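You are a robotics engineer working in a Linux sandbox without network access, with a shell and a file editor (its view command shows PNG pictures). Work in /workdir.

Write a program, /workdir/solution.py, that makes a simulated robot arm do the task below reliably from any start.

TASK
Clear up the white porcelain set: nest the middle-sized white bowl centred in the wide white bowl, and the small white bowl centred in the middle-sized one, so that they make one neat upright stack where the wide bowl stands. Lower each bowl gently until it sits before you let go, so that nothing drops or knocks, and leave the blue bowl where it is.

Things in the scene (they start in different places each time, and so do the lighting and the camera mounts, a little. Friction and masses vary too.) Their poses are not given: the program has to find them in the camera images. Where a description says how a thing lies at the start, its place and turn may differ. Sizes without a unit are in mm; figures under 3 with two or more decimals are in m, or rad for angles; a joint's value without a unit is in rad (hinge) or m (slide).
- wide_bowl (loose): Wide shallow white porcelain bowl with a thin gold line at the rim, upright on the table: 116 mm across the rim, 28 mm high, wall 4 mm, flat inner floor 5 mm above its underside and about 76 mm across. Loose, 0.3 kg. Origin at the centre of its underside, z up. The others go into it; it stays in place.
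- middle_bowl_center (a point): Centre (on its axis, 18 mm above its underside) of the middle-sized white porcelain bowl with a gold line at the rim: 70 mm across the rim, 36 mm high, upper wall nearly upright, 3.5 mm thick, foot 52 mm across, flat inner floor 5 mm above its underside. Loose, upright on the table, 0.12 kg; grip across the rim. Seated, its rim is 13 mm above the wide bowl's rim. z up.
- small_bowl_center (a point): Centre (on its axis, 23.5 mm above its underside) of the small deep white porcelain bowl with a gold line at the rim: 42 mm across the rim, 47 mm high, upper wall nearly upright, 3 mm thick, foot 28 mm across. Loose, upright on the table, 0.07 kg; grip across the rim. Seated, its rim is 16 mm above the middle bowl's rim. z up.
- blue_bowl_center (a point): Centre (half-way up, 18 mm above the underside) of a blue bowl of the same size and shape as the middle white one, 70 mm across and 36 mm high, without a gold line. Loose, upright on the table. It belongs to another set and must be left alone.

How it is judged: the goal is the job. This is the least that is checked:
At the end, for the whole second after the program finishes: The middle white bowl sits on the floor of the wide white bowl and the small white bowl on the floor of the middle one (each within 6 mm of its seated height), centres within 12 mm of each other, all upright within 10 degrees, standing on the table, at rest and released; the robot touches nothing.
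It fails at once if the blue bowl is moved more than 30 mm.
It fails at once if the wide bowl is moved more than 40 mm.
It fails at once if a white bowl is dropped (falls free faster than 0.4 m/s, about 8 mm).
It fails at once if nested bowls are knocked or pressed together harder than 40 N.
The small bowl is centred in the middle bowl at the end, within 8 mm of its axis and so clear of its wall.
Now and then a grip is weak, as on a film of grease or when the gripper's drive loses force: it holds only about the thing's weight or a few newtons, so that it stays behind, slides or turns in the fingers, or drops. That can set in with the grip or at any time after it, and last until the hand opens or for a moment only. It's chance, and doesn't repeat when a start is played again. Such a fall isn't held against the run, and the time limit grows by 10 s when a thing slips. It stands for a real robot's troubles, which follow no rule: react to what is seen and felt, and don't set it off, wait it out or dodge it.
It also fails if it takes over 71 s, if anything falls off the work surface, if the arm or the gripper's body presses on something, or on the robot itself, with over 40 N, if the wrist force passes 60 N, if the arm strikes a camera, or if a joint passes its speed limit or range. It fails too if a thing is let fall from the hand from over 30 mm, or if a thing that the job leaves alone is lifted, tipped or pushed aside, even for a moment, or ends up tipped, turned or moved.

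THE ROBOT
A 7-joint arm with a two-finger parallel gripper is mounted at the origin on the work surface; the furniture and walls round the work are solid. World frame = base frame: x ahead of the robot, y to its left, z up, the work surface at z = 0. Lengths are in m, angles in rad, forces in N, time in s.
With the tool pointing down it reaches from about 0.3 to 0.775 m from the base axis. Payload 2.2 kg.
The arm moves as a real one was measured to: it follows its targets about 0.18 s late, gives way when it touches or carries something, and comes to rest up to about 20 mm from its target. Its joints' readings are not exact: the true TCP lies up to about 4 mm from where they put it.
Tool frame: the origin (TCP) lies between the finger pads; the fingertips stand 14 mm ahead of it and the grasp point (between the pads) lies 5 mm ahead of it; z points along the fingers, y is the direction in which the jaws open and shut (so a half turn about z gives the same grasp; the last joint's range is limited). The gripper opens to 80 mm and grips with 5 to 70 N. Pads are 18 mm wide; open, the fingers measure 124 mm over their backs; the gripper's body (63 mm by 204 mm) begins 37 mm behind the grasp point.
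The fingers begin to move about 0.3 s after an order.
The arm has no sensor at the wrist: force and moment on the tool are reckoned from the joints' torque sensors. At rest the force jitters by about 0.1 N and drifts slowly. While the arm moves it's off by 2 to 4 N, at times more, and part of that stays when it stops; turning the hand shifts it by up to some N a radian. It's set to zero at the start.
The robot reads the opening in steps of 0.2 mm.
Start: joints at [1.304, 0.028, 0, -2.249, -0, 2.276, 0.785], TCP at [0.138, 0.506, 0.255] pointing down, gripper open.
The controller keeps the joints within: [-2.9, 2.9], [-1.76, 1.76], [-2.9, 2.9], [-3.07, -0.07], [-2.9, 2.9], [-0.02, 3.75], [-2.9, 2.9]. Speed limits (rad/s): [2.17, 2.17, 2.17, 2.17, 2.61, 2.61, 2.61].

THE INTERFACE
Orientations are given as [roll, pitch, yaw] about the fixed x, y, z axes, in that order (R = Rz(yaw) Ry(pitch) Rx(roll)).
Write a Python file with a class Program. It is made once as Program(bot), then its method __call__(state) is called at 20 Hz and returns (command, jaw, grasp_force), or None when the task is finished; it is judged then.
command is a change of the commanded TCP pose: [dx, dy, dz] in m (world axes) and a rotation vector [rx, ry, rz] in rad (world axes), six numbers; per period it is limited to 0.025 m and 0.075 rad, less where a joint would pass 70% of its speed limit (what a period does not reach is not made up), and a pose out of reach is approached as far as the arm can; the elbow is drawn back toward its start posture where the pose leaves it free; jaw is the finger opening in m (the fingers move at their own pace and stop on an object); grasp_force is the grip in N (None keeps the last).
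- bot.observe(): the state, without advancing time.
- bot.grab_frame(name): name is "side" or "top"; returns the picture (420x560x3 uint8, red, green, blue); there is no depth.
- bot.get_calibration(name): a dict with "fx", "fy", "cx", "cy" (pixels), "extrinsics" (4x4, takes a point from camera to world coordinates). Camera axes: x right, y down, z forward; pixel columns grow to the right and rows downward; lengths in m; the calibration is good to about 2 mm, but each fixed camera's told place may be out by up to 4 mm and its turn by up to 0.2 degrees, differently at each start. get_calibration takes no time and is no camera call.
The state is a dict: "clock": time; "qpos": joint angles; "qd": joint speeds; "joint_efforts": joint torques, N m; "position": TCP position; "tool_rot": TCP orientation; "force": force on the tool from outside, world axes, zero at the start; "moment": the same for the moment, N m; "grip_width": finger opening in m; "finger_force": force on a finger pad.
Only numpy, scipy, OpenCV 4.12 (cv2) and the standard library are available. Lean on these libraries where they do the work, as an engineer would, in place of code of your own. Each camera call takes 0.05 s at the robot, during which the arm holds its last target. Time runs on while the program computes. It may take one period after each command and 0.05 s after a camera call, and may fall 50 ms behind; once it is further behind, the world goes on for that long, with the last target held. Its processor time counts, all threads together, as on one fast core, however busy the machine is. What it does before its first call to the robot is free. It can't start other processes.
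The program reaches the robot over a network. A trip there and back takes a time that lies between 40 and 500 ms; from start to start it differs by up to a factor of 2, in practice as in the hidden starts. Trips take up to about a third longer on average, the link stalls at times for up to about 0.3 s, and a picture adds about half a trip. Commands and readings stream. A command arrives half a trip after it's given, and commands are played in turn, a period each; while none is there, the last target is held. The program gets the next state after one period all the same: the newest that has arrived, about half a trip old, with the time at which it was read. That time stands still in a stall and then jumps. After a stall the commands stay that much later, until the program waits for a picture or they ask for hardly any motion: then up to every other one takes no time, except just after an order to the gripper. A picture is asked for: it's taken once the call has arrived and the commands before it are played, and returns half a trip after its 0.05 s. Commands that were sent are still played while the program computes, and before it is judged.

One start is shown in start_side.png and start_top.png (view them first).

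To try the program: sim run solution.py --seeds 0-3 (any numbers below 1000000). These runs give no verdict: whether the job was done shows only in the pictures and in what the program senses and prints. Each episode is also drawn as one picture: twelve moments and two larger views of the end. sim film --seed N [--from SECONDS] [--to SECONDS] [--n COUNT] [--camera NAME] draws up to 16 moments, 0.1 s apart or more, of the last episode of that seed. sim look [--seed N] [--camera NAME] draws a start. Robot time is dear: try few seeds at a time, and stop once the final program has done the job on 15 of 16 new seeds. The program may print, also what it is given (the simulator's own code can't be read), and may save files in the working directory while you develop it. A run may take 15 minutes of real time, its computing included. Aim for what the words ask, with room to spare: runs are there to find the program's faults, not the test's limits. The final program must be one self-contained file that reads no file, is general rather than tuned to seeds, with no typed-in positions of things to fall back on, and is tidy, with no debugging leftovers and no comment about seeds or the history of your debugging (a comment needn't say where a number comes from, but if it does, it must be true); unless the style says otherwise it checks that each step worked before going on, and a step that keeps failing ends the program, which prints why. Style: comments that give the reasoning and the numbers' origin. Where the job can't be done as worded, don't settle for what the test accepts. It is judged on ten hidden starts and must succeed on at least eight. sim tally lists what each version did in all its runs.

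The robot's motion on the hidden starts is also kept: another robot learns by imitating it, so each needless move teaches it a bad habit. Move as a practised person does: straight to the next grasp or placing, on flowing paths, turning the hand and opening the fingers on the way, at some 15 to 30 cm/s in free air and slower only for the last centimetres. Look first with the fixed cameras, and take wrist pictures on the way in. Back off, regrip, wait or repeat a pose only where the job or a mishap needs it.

View /workdir/start_side.png

View /workdir/start_top.png

```bash
cd /workdir; ls -la; sim --help; sim run --help; sim look --help; sim film --help; nproc; python3 -c "import numpy,scipy,cv2;print(numpy.__version__,scipy.__version__,cv2.__version__)"
```

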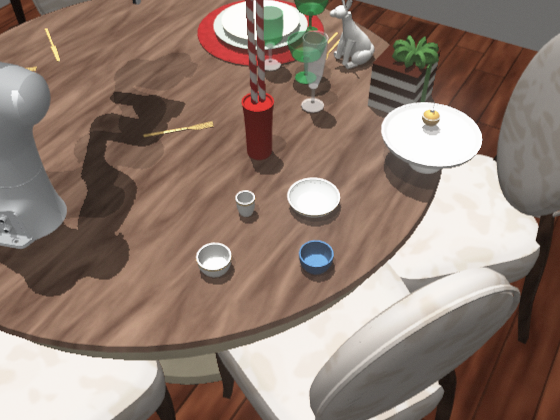

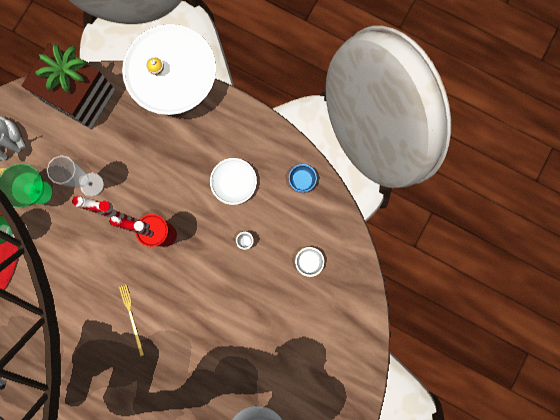

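```text
total 724
drwxr-xr-x  3 agent agent   4096 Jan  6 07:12 .
drwxr-xr-x 23 root  root    4096 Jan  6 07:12 ..
drwxr-xr-x  2 agent agent   4096 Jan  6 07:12 pics
-rw-r--r--  1 agent agent 332621 Jan  1  1970 start_side.png
-rw-r--r--  1 agent agent 390364 Jan  1  1970 start_top.png
usage: sim [-h] {run,look,film,tally} ...

positional arguments:
  {run,look,film,tally}

options:
  -h, --help            show this help message and exit
usage: sim run [-h] [--seeds SEEDS] [--film] program

positional arguments:
  program

options:
  -h, --help     show this help message and exit
  --seeds SEEDS
  --film
usage: sim look [-h] [--seed SEED] [--camera CAMERA]

options:
  -h, --help       show this help message and exit
  --seed SEED
  --camera CAMERA
usage: sim film [-h] [--seed SEED] [--from START] [--to STOP] [--n N]
                [--camera CAMERA]

options:
  -h, --help       show this help message and exit
  --seed SEED
  --from START
  --to STOP
  --n N
  --camera CAMERA
4
2.3.5 1.16.1 4.12.0
```

```bash
cd /workdir; for s in 0 1 2 3 4 5; do sim look --seed $s; done; ls pics; sim tally
```

```text
picture: /workdir/pics/look_1.png
picture: /workdir/pics/look_2.png
picture: /workdir/pics/look_3.png
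picture: /workdir/pics/look_4.png
picture: /workdir/pics/look_5.png
picture: /workdir/pics/look_6.png
look_1.png
look_2.png
look_3.png
look_4.png
look_5.png
look_6.png
no runs yet
```

```bash
cd /workdir; python3 -c "
import cv2,numpy as np
im=[cv2.imread(f'pics/look_{i}.png') for i in range(1,7)]
print(im[0].shape)
cv2.imwrite('m.png',np.vstack([np.hstack(im[i:i+2]) for i in (0,2,4)]))"
cat > grab.py <<'E'
import numpy as np, pickle, time
class Program:
    def __init__(s,bot):
        s.bot=bot
    def __call__(s,st):
        d={}
        for n in ('top','side'):
            d[n]=(s.bot.grab_frame(n),s.bot.get_calibration(n))
        print(st, d['top'][1], d['side'][1])
        pickle.dump(d,open('data/%d.pkl'%int(time.time()*1000),'wb'))
        return None
E
mkdir -p data
```

View /workdir/m.png

```text
(420, 560, 3)
```

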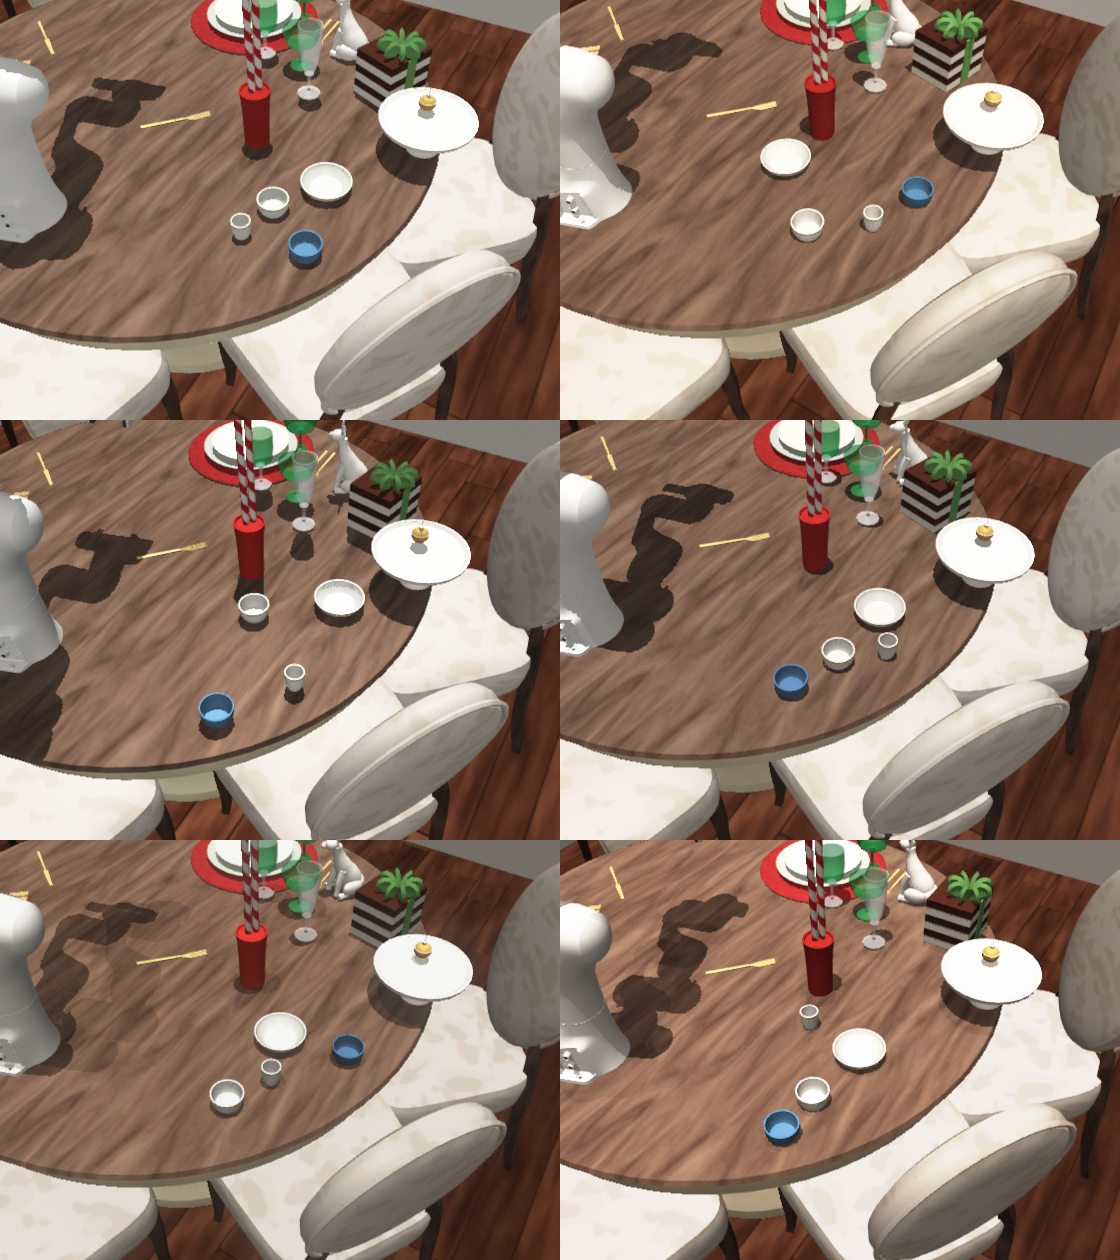

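```bash
cd /workdir; time sim run grab.py --seeds 0-7 2>&1 | cut -c1-1800 | head -80; ls data pics
```

```text
seed 0: ran (1.72 s)
  peaks (forces smoothed over 0.04 s; joint_speed as a share of its limit): {'wrist_N': 0.03, 'joint_speed': 0.0}
  printed:
    {'clock': 0.0, 'qpos': array([ 1.30389765e+00,  3.24048807e-02,  1.04159067e-04, -2.24930646e+00,
           -1.98128737e-07,  2.27660925e+00,  7.85404141e-01]), 'qd': array([-2.38346044e-03, -1.27405986e-03, -1.86561198e-03, -8.51427401e-05,
            1.13971843e-03,  3.47703638e-03,  3.03949758e-04]), 'joint_efforts': array([-3.68588479e-03, -2.99848264e+01,  2.95329007e-02,  2.14652488e+01,
            4.75336893e-01,  2.44662241e+00,  2.88766984e-02]), 'position': array([0.1382688 , 0.50590519, 0.25205996]), 'tool_rot': array([-3.14158947,  0.00510209,  1.30399477]), 'force': array([0., 0., 0.]), 'moment': array([-0.00243106, -0.0015725 , -0.00365671]), 'finger_force': 0.0, 'grip_width': 0.08058499999999999} {'fx': 549.9219648540026, 'fy': 549.9219648540026, 'cx': 273.43132232963865, 'cy': 206.91864221807515, 'extrinsics': array([[ 0.00407077, -0.99230797,  0.1237268 ,  0.3939818 ],
           [-0.99998953, -0.00429835, -0.00157247, -0.04018203],
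           [ 0.0020922 , -0.1237191 , -0.99231507,  1.3522116 ],
           [ 0.        ,  0.        ,  0.        ,  1.        ]])} {'fx': 636.2232985116193, 'fy': 636.2232985116193, 'cx': 279.2593891423653, 'cy': 215.12164768496288, 'extrinsics': array([[ 0.9998764 , -0.01334775, -0.00830756,  0.54877282],
           [-0.00426985, -0.73909225,  0.67359069, -0.9485842 ],
           [-0.01513098, -0.67347196, -0.7390579 ,  1.0150501 ],
           [ 0.        ,  0.        ,  0.        ,  1.        ]])}
seed 1: ran (1.78 s)
  peaks (forces smoothed over 0.04 s; joint_speed as a share of its limit): {'wrist_N': 0.03, 'joint_speed': 0.0}
  printed:
    {'clock': 0.0, 'qpos': array([ 1.30390021e+00,  3.24072226e-02,  1.00595336e-04, -2.24930900e+00,
            5.23740139e-07,  2.27661601e+00,  7.85399090e-01]), 'qd': array([-0.00203774, -0.00039605,  0.00264501,  0.00196013,  0.00143649,
            0.00168247,  0.00098128]), 'joint_efforts': array([-3.12867682e-03, -2.99806802e+01,  3.15261093e-02,  2.14701843e+01,
            4.79030236e-01,  2.44821483e+00,  2.88117807e-02]), 'position': array([0.1382693 , 0.50590526, 0.25205822]), 'tool_rot': array([-3.14158901,  0.00510022,  1.30399835]), 'force': array([0., 0., 0.]), 'moment': array([ 0.00360847, -0.00825602,  0.00244263]), 'finger_force': 0.0, 'grip_width': 0.08058499999999999} {'fx': 549.9219648540026, 'fy': 549.9219648540026, 'cx': 273.43132232963865, 'cy': 206.91864221807515, 'extrinsics': array([[-0.01930208, -0.99489198,  0.09908269,  0.39623158],
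           [-0.99979563,  0.01861089, -0.00789551, -0.05162759],
           [ 0.00601117, -0.09921484, -0.99504788,  1.34931583],
           [ 0.        ,  0.        ,  0.        ,  1.        ]])} {'fx': 636.2232985116193, 'fy': 636.2232985116193, 'cx': 279.2593891423653, 'cy': 215.12164768496288, 'extrinsics': array([[ 0.99969921,  0.01307513, -0.02074933,  0.56629933],
           [ 0.02345333, -0.75707171,  0.65291069, -0.94338469],
           [-0.00717184, -0.65320094, -0.75715064,  1.03801231],
           [ 0.        ,  0.        ,  0.        ,  1.        ]])}
seed 2: ran (1.63 s)
  peaks (forces smoothed over 0.04 s; joint_speed as a share of its limit): {'wrist_N': 0.03, 'joint_speed': 0.0}
  printed:
    {'clock': 0.0, 'qpos': array([ 1.30390365e+00,  3.24073101e-02,  1.02238865e-04, -2.24930670e+00,
           -2.25647290e-06,  2.27661806e+00,  7.85400793e-01]), 'qd': array([ 0.00145453,  0.00054724,  0.00150921, -0.00180873,  0.00114463,
            0.00047614,  0.00025047]), 'joint_efforts': array([-3.76068304e-03, -2.99844859e+01,  2.53293506e-02,  2.14652036e+01,
            4.76472776e-01,  2.44690381e+00,  2.43919747e-02]), 'position': array([0.13826734, 0.50590717, 0.25205935]), 'tool_rot': array([-3.14159107,  0.00509595,  1.30400353]), 'force': array([0., 0., 0.]), 'moment': array([ 0.00090878,  0.00474117, -0.00258222]), 'finger_force': 0.0, 'grip_width': 0.08058499999999999} {'fx': 549.9219648540026, 'fy': 549.9219648540026, 'cx': 273.43132232963865, 'cy': 206.91864221807515, 'extrinsics': array([[-0.02895296, -0.99245107,  0.1191747 ,  0.38075022],
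           [-0.99956379,  0.02944094,  0.00233577, -0.05819569],
           [-0.00582675, -0.11905509, -0.99287055,  1.37595031],
           [ 0.        ,  0.        ,  0.        ,  1.        ]])} {'fx': 636.2232985116193, 'fy': 636.2232985116193, 'cx': 279.2593891423653, 'cy': 215.12164768496288, 'extrinsics': array([[ 0.99993243, -0.00490791, -0.01053783,  0.5708251 ],
           [ 0.0035911 , -0.73174938,  0.68156434, -0.94966944],
           [-0.01105611, -0.68155613, -0.73168231,  1.03274565],
           [ 0.        ,  0.        ,  0.        ,  1.        ]])}
seed 3: ran (1.63 s)
  peaks (forces smoothed over 0.04 s; joint_speed as a share of its limit): {'wrist_N': 0.03, 'joint_speed': 0.0}
  printed:
    {'clock': 0.0, 'qpos': array([ 1.30390117e+00,  3.24068503e-02,  9.96865474e-05, -2.24930699e+00,
            3.96303636e-06,  2.27661466e+00,  7.85401599e-01]), 'qd': array([ 2.20445187e-04,  1.01384677e-03, -3.74176455e-04, -1.25826331e-03,
           -7.77997874e-07, -1.55061344e-03, -5.78428056e-05]), 'joint_efforts': array([ 4.48746474e-04, -2.99827153e+01,  2.74940132e-02,  2.14614171e+01,
            4.76364984e-01,  2.44931034e+00,  2.96771013e-02]), 'position': array([0.13826909, 0.50590588, 0.25205917]), 'tool_rot': array([-3.14158644,  0.00509918,  1.30399366]), 'force': array([0., 0., 0.]), 'moment': array([-0.0024016 , -0.00333865, -0.00510538]), 'finger_force': 0.0, 'grip_width': 0.08058499999999999} {'fx': 549.9219648540026, 'fy': 549.9219648540026, 'cx': 273.43132232963865, 'cy': 206.91864221807515, 'extrinsics': array([[-0.01252993, -0.99422145,  0.10661481,  0.39623325],
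           [-0.99990856,  0.01300078,  0.00372248, -0.05874632],
           [-0.00508704, -0.10655842, -0.99429343,  1.37128913],
           [ 0.        ,  0.        ,  0.        ,  1.        ]])} {'fx': 636.2232985116193, 'fy': 636.2232985116193, 'cx': 279.2593891423653, 'cy': 215.12164768496288, 'extrinsics': array([[ 0.99968845,  0.02476218,  0.00313519,  0.54843146],
           [ 0.01622028, -0.73997706,  0.6724365 , -0.95301921],
           [ 0.01897096, -0.67217615, -0.74014818,  1.02909287],
           [ 0.        ,  0.        ,  0.        ,  1.        ]])}
seed 4: ran (1.62 s)
  peaks (forces smoothed over 0.04 s; joint_speed as a share of its limit): {'wrist_N': 0.03, 'joint_speed': 0.0}
  printed:
    {'clock': 0.0, 'qpos': array([ 1.30390081e+00,  3.24073302e-02,  1.01517264e-04, -2.24930494e+00,
            1.05679529e-06,  2.27661449e+00,  7.85396054e-01]), 'qd': array([-7.02809755e-04, -1.34479640e-03, -9.93000704e-04,  4.72439502e-04,
            9.05968367e-04, -5.85691465e-04, -6.39726933e-05]), 'joint_efforts': array([-2.27276280e-03, -2.99878414e+01,  2.59788731e-02,  2.14659639e+01,
            4.74478846e-01,  2.45236214e+00,  2.33875688e-02]), 'position': array([0.13826882, 0.50590672, 0.25205979]), 'tool_rot': array([-3.14158856,  0.00509778,  1.30400256]), 'force': array([0., 0., 0.]), 'moment': array([ 0.00948282, -0.00681096,  0.01018347]), 'finger_force': 0.0, 'grip_width': 0.08058499999999999} {'fx': 549.9219648540026, 'fy': 549.9219648540026, 'cx': 273.43132232963865, 'cy': 206.91864221807515, 'extrinsics': array([[-0.03145677, -0.99158139,  0.12560578,  0.39801152],
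           [-0.99949235,  0.03057188, -0.00896691, -0.05313049],
           [ 0.00505142, -0.12582408, -0.99203971,  1.3467877 ],
           [ 0.        ,  0.        ,  0.        ,  1.        ]])} {'fx': 636.2232985116193, 'fy': 636.2232985116193, 'cx': 279.2593891423653, 'cy': 215.12164768496288, 'extrinsics': array([[ 9.99709704e-01,  2.40754970e-02, -9.37396481e-04,
             5.55408866e-01],
           [ 1.86317425e-02, -7.47824422e-01,  6.63635059e-01,
            -9.41425691e-01],
           [ 1.52763359e-02, -6.63459873e-01, -7.48055900e-01,
             1.03851858e+00],
           [ 0.00000000e+00,  0.00000000e+00,  0.00000000e+00,
             1.00000000e+00]])}
seed 5: ran (1.82 s)
  peaks (forces smoothed over 0.04 s; joint_speed as a share of its limit): {'wrist_N': 0.03, 'joint_speed': 0.0}
  printed:
    {'clock': 0.0, 'qpos': array([ 1.30390136e+00,  3.24046206e-02,  1.00852805e-04, -2.24931088e+00,
            1.54223404e-06,  2.27661128e+00,  7.85395280e-01]), 'qd': array([-0.00117886, -0.00239063,  0.00081132, -0.000122  ,  0.00104134,
           -0.00309392, -0.00143471]), 'joint_efforts': array([-5.43411335e-04, -2.99888484e+01,  2.97788912e-02,  2.14595086e+01,
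            4.73730662e-01,  2.44587412e+00,  3.05686821e-02]), 'position': array([0.13826809, 0.50590403, 0.25205836]), 'tool_rot': array([-3.14158821,  0.00510423,  1.30400291]), 'force': array([0., 0., 0.]), 'moment': array([-0.00080141,  0.00214511,  0.00343864]), 'finger_force': 0.0, 'grip_width': 0.08058499999999999} {'fx': 549.9219648540026, 'fy': 549.9219648540026, 'cx': 273.43132232963865, 'cy': 206.91864221807515, 'extrinsics': array([[-0.01842491, -0.99121899,  0.13094062,  0.37180231],
           [-0.99982914,  0.01807116, -0.00388943, -0.05258359],
           [ 0.00148903, -0.13098991, -0.99138258,  1.37620827],
           [ 0.        ,  0.        ,  0.        ,  1.        ]])} {'fx': 636.2232985116193, 'fy': 636.2232985116193, 'cx': 279.2593891423653, 'cy': 215.12164768496288, 'extrinsics': array([[ 0.99948275,  0.01200732, -0.0298338 ,  0.57835547],
           [ 0.02913385, -0.73089628,  0.68186644, -0.95338263],
data:
1799219666334.pkl
1799219666444.pkl
1799219666533.pkl
1799219667112.pkl
1799219672654.pkl
1799219673066.pkl
1799219675860.pkl
1799219676509.pkl

pics:
look_1.png
look_2.png
look_3.png
look_4.png
look_5.png
look_6.png

real	0m22.908s
user	0m0.076s
sys	0m0.026s
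```

```bash
cd /workdir; cat > v1.py <<'E'
import cv2,numpy as np,pickle,glob
T=[];S=[]
for f in sorted(glob.glob('data/*.pkl')):
    d=pickle.load(open(f,'rb'))
    print(d['top'][1]['extrinsics'][:3,3])
    T.append(cv2.resize(d['top'][0][100:320,130:380,::-1],None,fx=2,fy=2,interpolation=cv2.INTER_CUBIC))
cv2.imwrite('m.png',np.vstack([np.hstack(T[:4]),np.hstack(T[4:8])]))
d=pickle.load(open(sorted(glob.glob('data/*.pkl'))[0],'rb'))
cv2.imwrite('m2.png',np.vstack([cv2.resize(d['top'][0][130:300,170:370,::-1],None,fx=5,fy=5,interpolation=cv2.INTER_NEAREST),cv2.resize(d['side'][0][130:280,170:370,::-1],None,fx=5,fy=5,interpolation=cv2.INTER_NEAREST)]))
E
python3 v1.py
```

View /workdir/m.png

View /workdir/m2.png

```text
[ 0.39623325 -0.05874632  1.37128913]
[ 0.38075022 -0.05819569  1.37595031]
[ 0.39623158 -0.05162759  1.34931583]
[ 0.3939818  -0.04018203  1.3522116 ]
[ 0.39801152 -0.05313049  1.3467877 ]
[ 0.37180231 -0.05258359  1.37620827]
[ 0.38046674 -0.0718065   1.37567578]
[ 0.39805437 -0.04164498  1.34551918]
```

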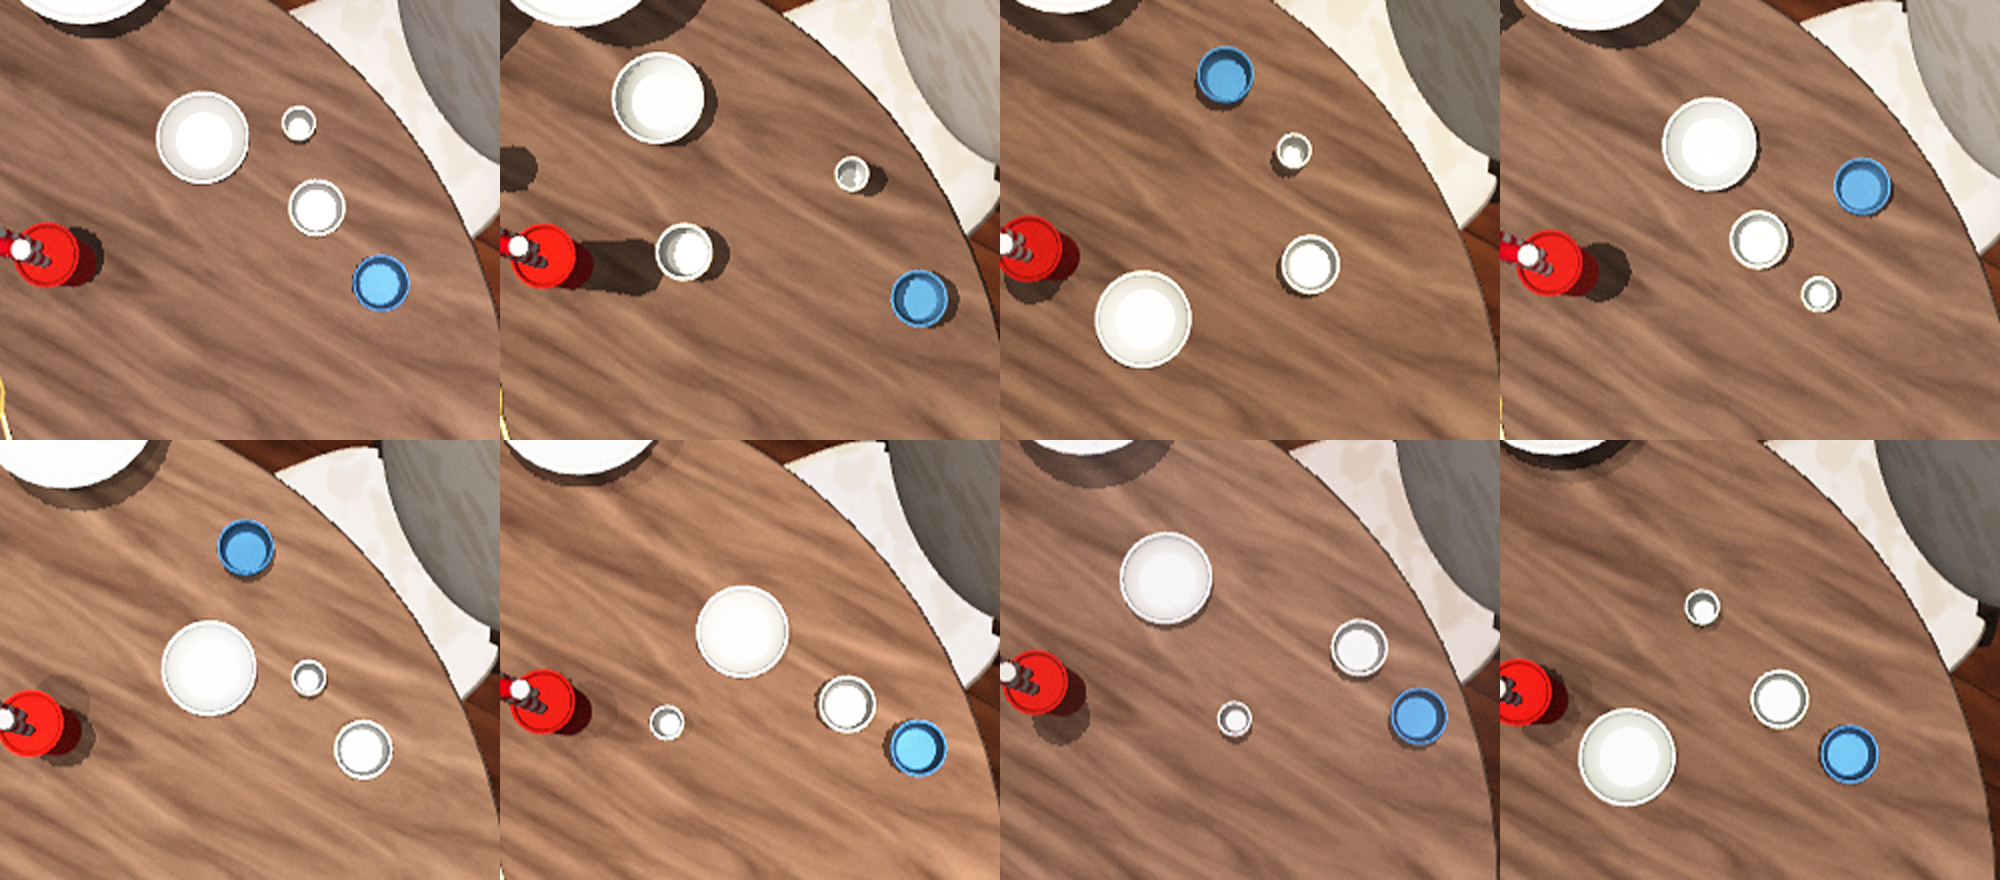

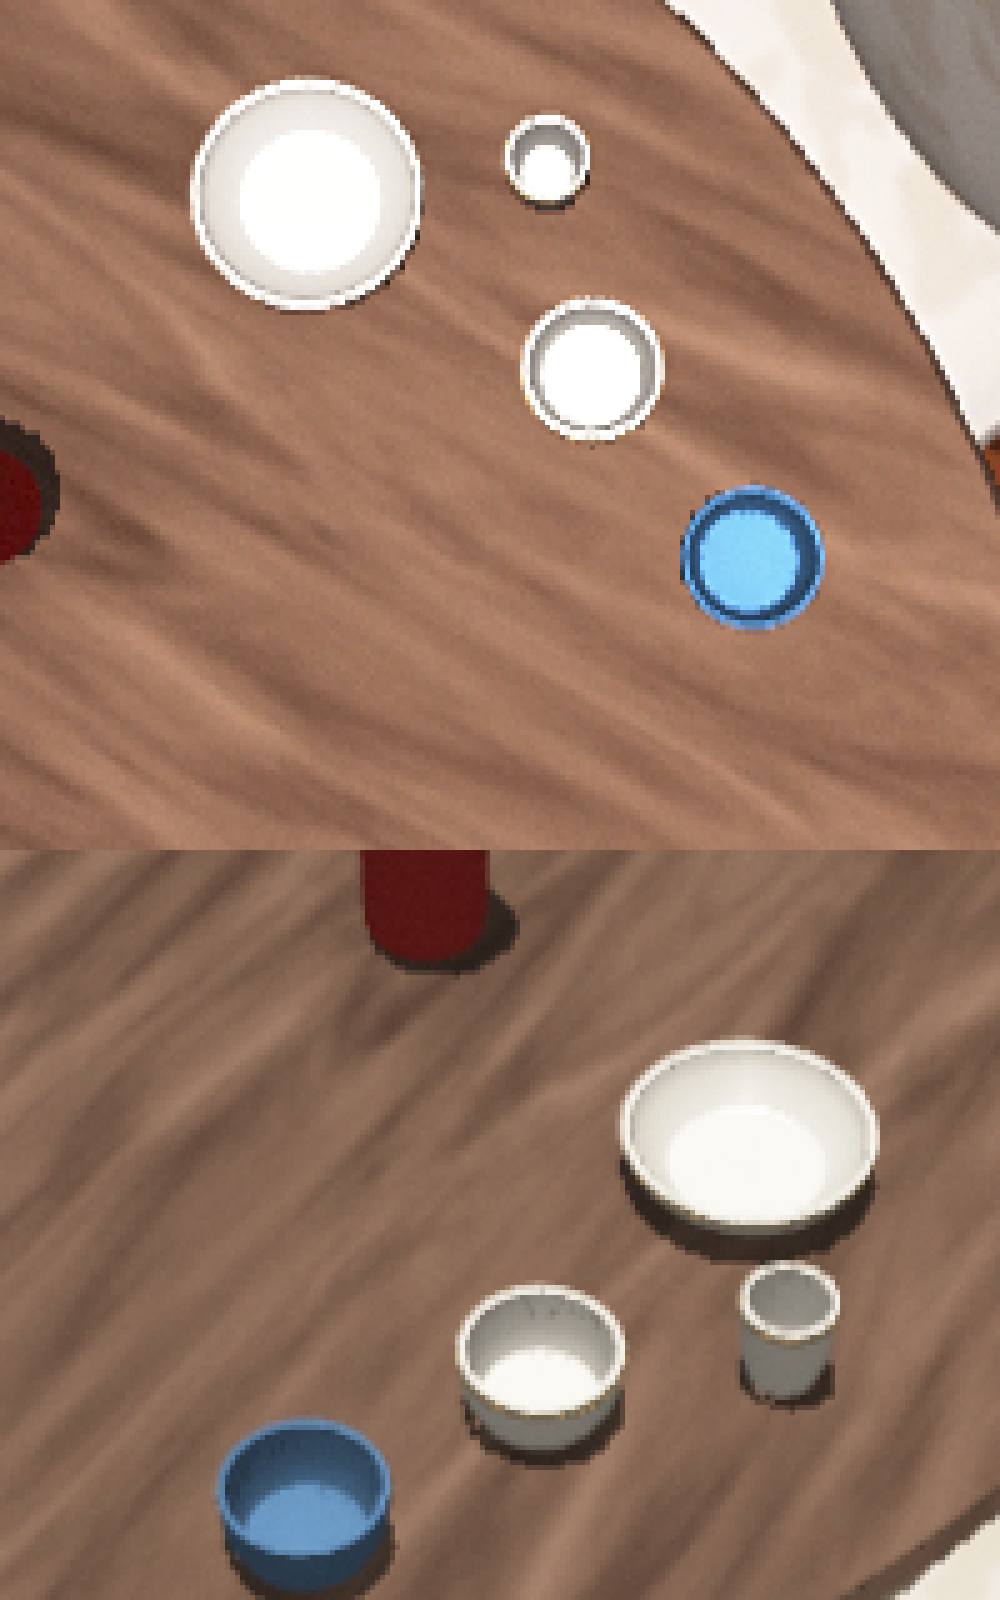

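```bash
cd /workdir; cat > per.py <<'E'
import cv2,numpy as np,pickle,glob,time
from scipy import ndimage, optimize
class Cam:
    def __init__(s,c):
        s.K=np.array([[c['fx'],0,c['cx']],[0,c['fy'],c['cy']],[0,0,1]]); E=np.array(c['extrinsics']); s.R=E[:3,:3]; s.t=E[:3,3]
    def proj(s,P):
        q=(np.asarray(P)-s.t)@s.R@s.K.T
        return q[...,:2]/q[...,2:]
    def back(s,uv,z):
        uv=np.asarray(uv,float)
        d=np.concatenate([uv,np.ones(uv.shape[:-1]+(1,))],-1)@np.linalg.inv(s.K).T@s.R.T
        return s.t+d*((z-s.t[2])/d[...,2:])
B={'wide':(.058,.028,.004),'mid':(.035,.036,.0035),'small':(.021,.047,.003),'blue':(.035,.036,.0035)}
def blobs(img,cam):
    hsv=cv2.cvtColor(img,cv2.COLOR_RGB2HSV)
    white=(hsv[...,1]<50)&(hsv[...,2]>110)
    blue=(hsv[...,0]>95)&(hsv[...,0]<120)&(hsv[...,1]>70)
    out=[]
    for col,m in(('w',white),('b',blue)):
        for c in cv2.findContours(m.astype(np.uint8),cv2.RETR_EXTERNAL,cv2.CHAIN_APPROX_NONE)[0]:
            if len(c)<25: continue
            P=cam.back(c[:,0],.036)[:,:2].astype(np.float32)
            ctr,r=cv2.minEnclosingCircle(P)
            fill=cv2.contourArea(cv2.convexHull(P))/(np.pi*r*r)
            if fill>.75 and r<.07: out.append((col,np.array(ctr),r,fill))
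    return out
A=np.linspace(0,2*np.pi,72,endpoint=False)
U=np.stack([np.cos(A),np.sin(A),0*A],1)
def rim(img,cam,xy,name):
    R,H,W=B[name]
    g=cv2.GaussianBlur(img[...,2].astype(np.float32),(0,0),.6)
    def samp(P):
        uv=cam.proj(P); return ndimage.map_coordinates(g,[uv[:,1],uv[:,0]],order=1)
    def sc(p):
        c=np.array([p[0]*1e-3,p[1]*1e-3,H])
        m=samp(c+U*(R-W/2)); o=samp(c+U*(R+.003)); i=samp(c+U*(R-W-.003))
        return -np.mean(2*m-o-i)
    G=[(xy[0]*1e3+a,xy[1]*1e3+b) for a in range(-12,13,2) for b in range(-12,13,2)]
    p0=np.array(min(G,key=sc))
    r=optimize.minimize(sc,p0,method='Nelder-Mead',options=dict(xatol=.05,fatol=.05,initial_simplex=[p0,p0+[1,0],p0+[0,1]]))
    return r.x*1e-3,-r.fun
if __name__=='__main__':
  np.set_printoptions(precision=1,suppress=True)
  for f in sorted(glob.glob('data/*.pkl')):
    d=pickle.load(open(f,'rb')); T=Cam(d['top'][1]); S=Cam(d['side'][1])
    print(f)
    for col,c,r,fill in blobs(d['top'][0],T):
        n='blue' if col=='b' else min(('wide','mid','small'),key=lambda k:abs(B[k][0]-r))
        a,sa=rim(d['top'][0],T,c,n); b,sb=rim(d['side'][0],S,a,n)
        print('  ',n,round(r*1e3,1),round(fill,2),a*1e3,(a-c)*1e3,round(sa),'side-top',(b-a)*1e3,round(sb))
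E
python3 per.py
python3 - <<'E'
import cv2,numpy as np,pickle,glob
fs=sorted(glob.glob('/workdir/data/*.pkl'))
im=[]
for f in fs[:2]:
    d=pickle.load(open(f,'rb'))
    im.append(np.hstack([cv2.resize(d['top'][0][130:330,0:250,::-1],None,fx=4,fy=4,interpolation=cv2.INTER_CUBIC),cv2.resize(d['side'][0][0:200,150:400,::-1],None,fx=4,fy=4,interpolation=cv2.INTER_CUBIC)]))
cv2.imwrite('/workdir/m.png',np.vstack(im))
E
```

View /workdir/m.png

```text
data/1799219666334.pkl
   mid 35.3 0.94 [547.6 -89.2] [-0.4  0.1] 157 side-top [ 2.6 -0.4] 128
   small 21.5 0.91 [651.2 -68.7] [-1.8  0.2] 150 side-top [ 1.9 -0.8] 137
   wide 57.9 0.97 [638.3  50.8] [1.9 1.1] 142 side-top [ 2.1 -2.1] 97
   blue 35.1 0.95 [ 454.4 -166.1] [-0.3 -0.8] 135 side-top [2.6 0.6] 90
data/1799219666444.pkl
   small 12.6 0.78 [500.  272.4] [-12.2  -2.2] 20 side-top [  1.8 -10.1] 5
   mid 35.7 0.93 [499.8  73.2] [0.1 0.1] 193 side-top [-2.   3.2] 149
   small 21.9 0.87 [ 588.4 -134.6] [-1.2  0.9] 161 side-top [-1.5  3.2] 161
   wide 58.3 0.96 [694.9 103.6] [2.  1.5] 170 side-top [-2.3  4.4] 125
   blue 34.9 0.95 [ 434.7 -211.5] [0.1 0.5] 163 side-top [-0.9  2.8] 126
data/1799219666533.pkl
   wide 57.9 0.96 [405.8 113. ] [0.4 1.4] 146 side-top [ 5.3 -7.8] 99
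   mid 35.3 0.94 [467.  -88.2] [-0.  -0.5] 187 side-top [ 5.4 -7.5] 120
   small 22.2 0.84 [603.1 -71.2] [-1.2  1. ] 155 side-top [ 5.2 -7.5] 119
   blue 35.5 0.93 [700.4  10.2] [ 1.1 -0.5] 128 side-top [ 5.2 -7.7] 72
data/1799219667112.pkl
   small 21.5 0.9 [461.7 -79.3] [-0.8  0.9] 159 side-top [-4.2  0.9] 135
   small 12.8 0.86 [495.2 260.2] [-12.4  -7.8] 20 side-top [  5.  -14.4] 5
   mid 35.6 0.94 [527.9  -7.1] [0.2 1.3] 169 side-top [-4.5  0.9] 125
   wide 58.1 0.96 [646.2  54.3] [1.7 1.2] 151 side-top [-5.1  0.9] 109
   wide 61.7 0.76 [738.9 575.5] [-0.  -0.6] 25 side-top [ 2.4 -9.4] 10
   blue 35.5 0.94 [ 593.7 -131.9] [0.7 0.8] 140 side-top [-4.5  1.1] 103
data/1799219672654.pkl
   mid 35.4 0.94 [ 447.7 -151. ] [-0. -0.] 162 side-top [ 2.8 -3.8] 146
   small 13.3 0.79 [502.7 283.8] [5.5 8.8] 29 side-top [-4.1 -7.1] 4
   small 22.2 0.86 [534.9 -89. ] [-0.8  0.1] 157 side-top [ 2.4 -3.2] 143
   wide 58.2 0.96 [552.   30.8] [1.3 0.3] 123 side-top [ 2.1 -2.8] 107
   blue 35.1 0.94 [698.1 -17.6] [0.9 0.1] 134 side-top [ 3.  -1.7] 76
data/1799219673066.pkl
   small 21.8 0.89 [467.3  89.9] [-0.9 -1.3] 153 side-top [-1.8  2.4] 145
   small 11.9 0.82 [499.3 268.7] [-12.4  -1. ] 26 side-top [-1.5 -5.6] 7
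   mid 35.7 0.93 [ 486.6 -129.8] [-0.  -0.4] 179 side-top [-1.1  1.2] 158
   wide 57.9 0.96 [580.2  -2.2] [1.4 0.3] 124 side-top [-1.  2.] 120
   blue 34.9 0.94 [ 431.5 -215.1] [-0.2 -0.4] 173 side-top [-0.9  0.5] 138
data/1799219675860.pkl
   small 21.7 0.89 [456.7  -1.7] [-0.8 -1.2] 144 side-top [3.6 4.3] 124
   small 12.0 0.84 [497.2 270.4] [-10.5  -9.1] 21 side-top [ 8.7 -2.3] 6
   mid 36.0 0.92 [ 548.2 -151.9] [ 0.5 -0.8] 158 side-top [2.6 4.4] 138
   wide 58.4 0.96 [631.5  89.8] [1.8 0.9] 125 side-top [3.2 3.9] 101
   blue 34.8 0.96 [ 465.9 -226.1] [ 0.3 -0.2] 140 side-top [2.5 4.8] 111
data/1799219676509.pkl
   wide 57.9 0.96 [416.7 115.6] [0.4 0.8] 154 side-top [-3.9 -0.2] 109
   small 12.4 0.85 [508.7 259. ] [ 9.2 -9.8] 20 side-top [ -9.4 -13.4] 5
   mid 35.6 0.93 [482.6 -66.9] [0.2 0.3] 186 side-top [-3.7  0.1] 144
   small 21.6 0.9 [593.3  23.6] [-0.9 -0.3] 156 side-top [-4.   0.6] 136
   blue 35.1 0.95 [ 415.8 -149.5] [ 0.3 -0.5] 169 side-top [-3.8  0.7] 126
```

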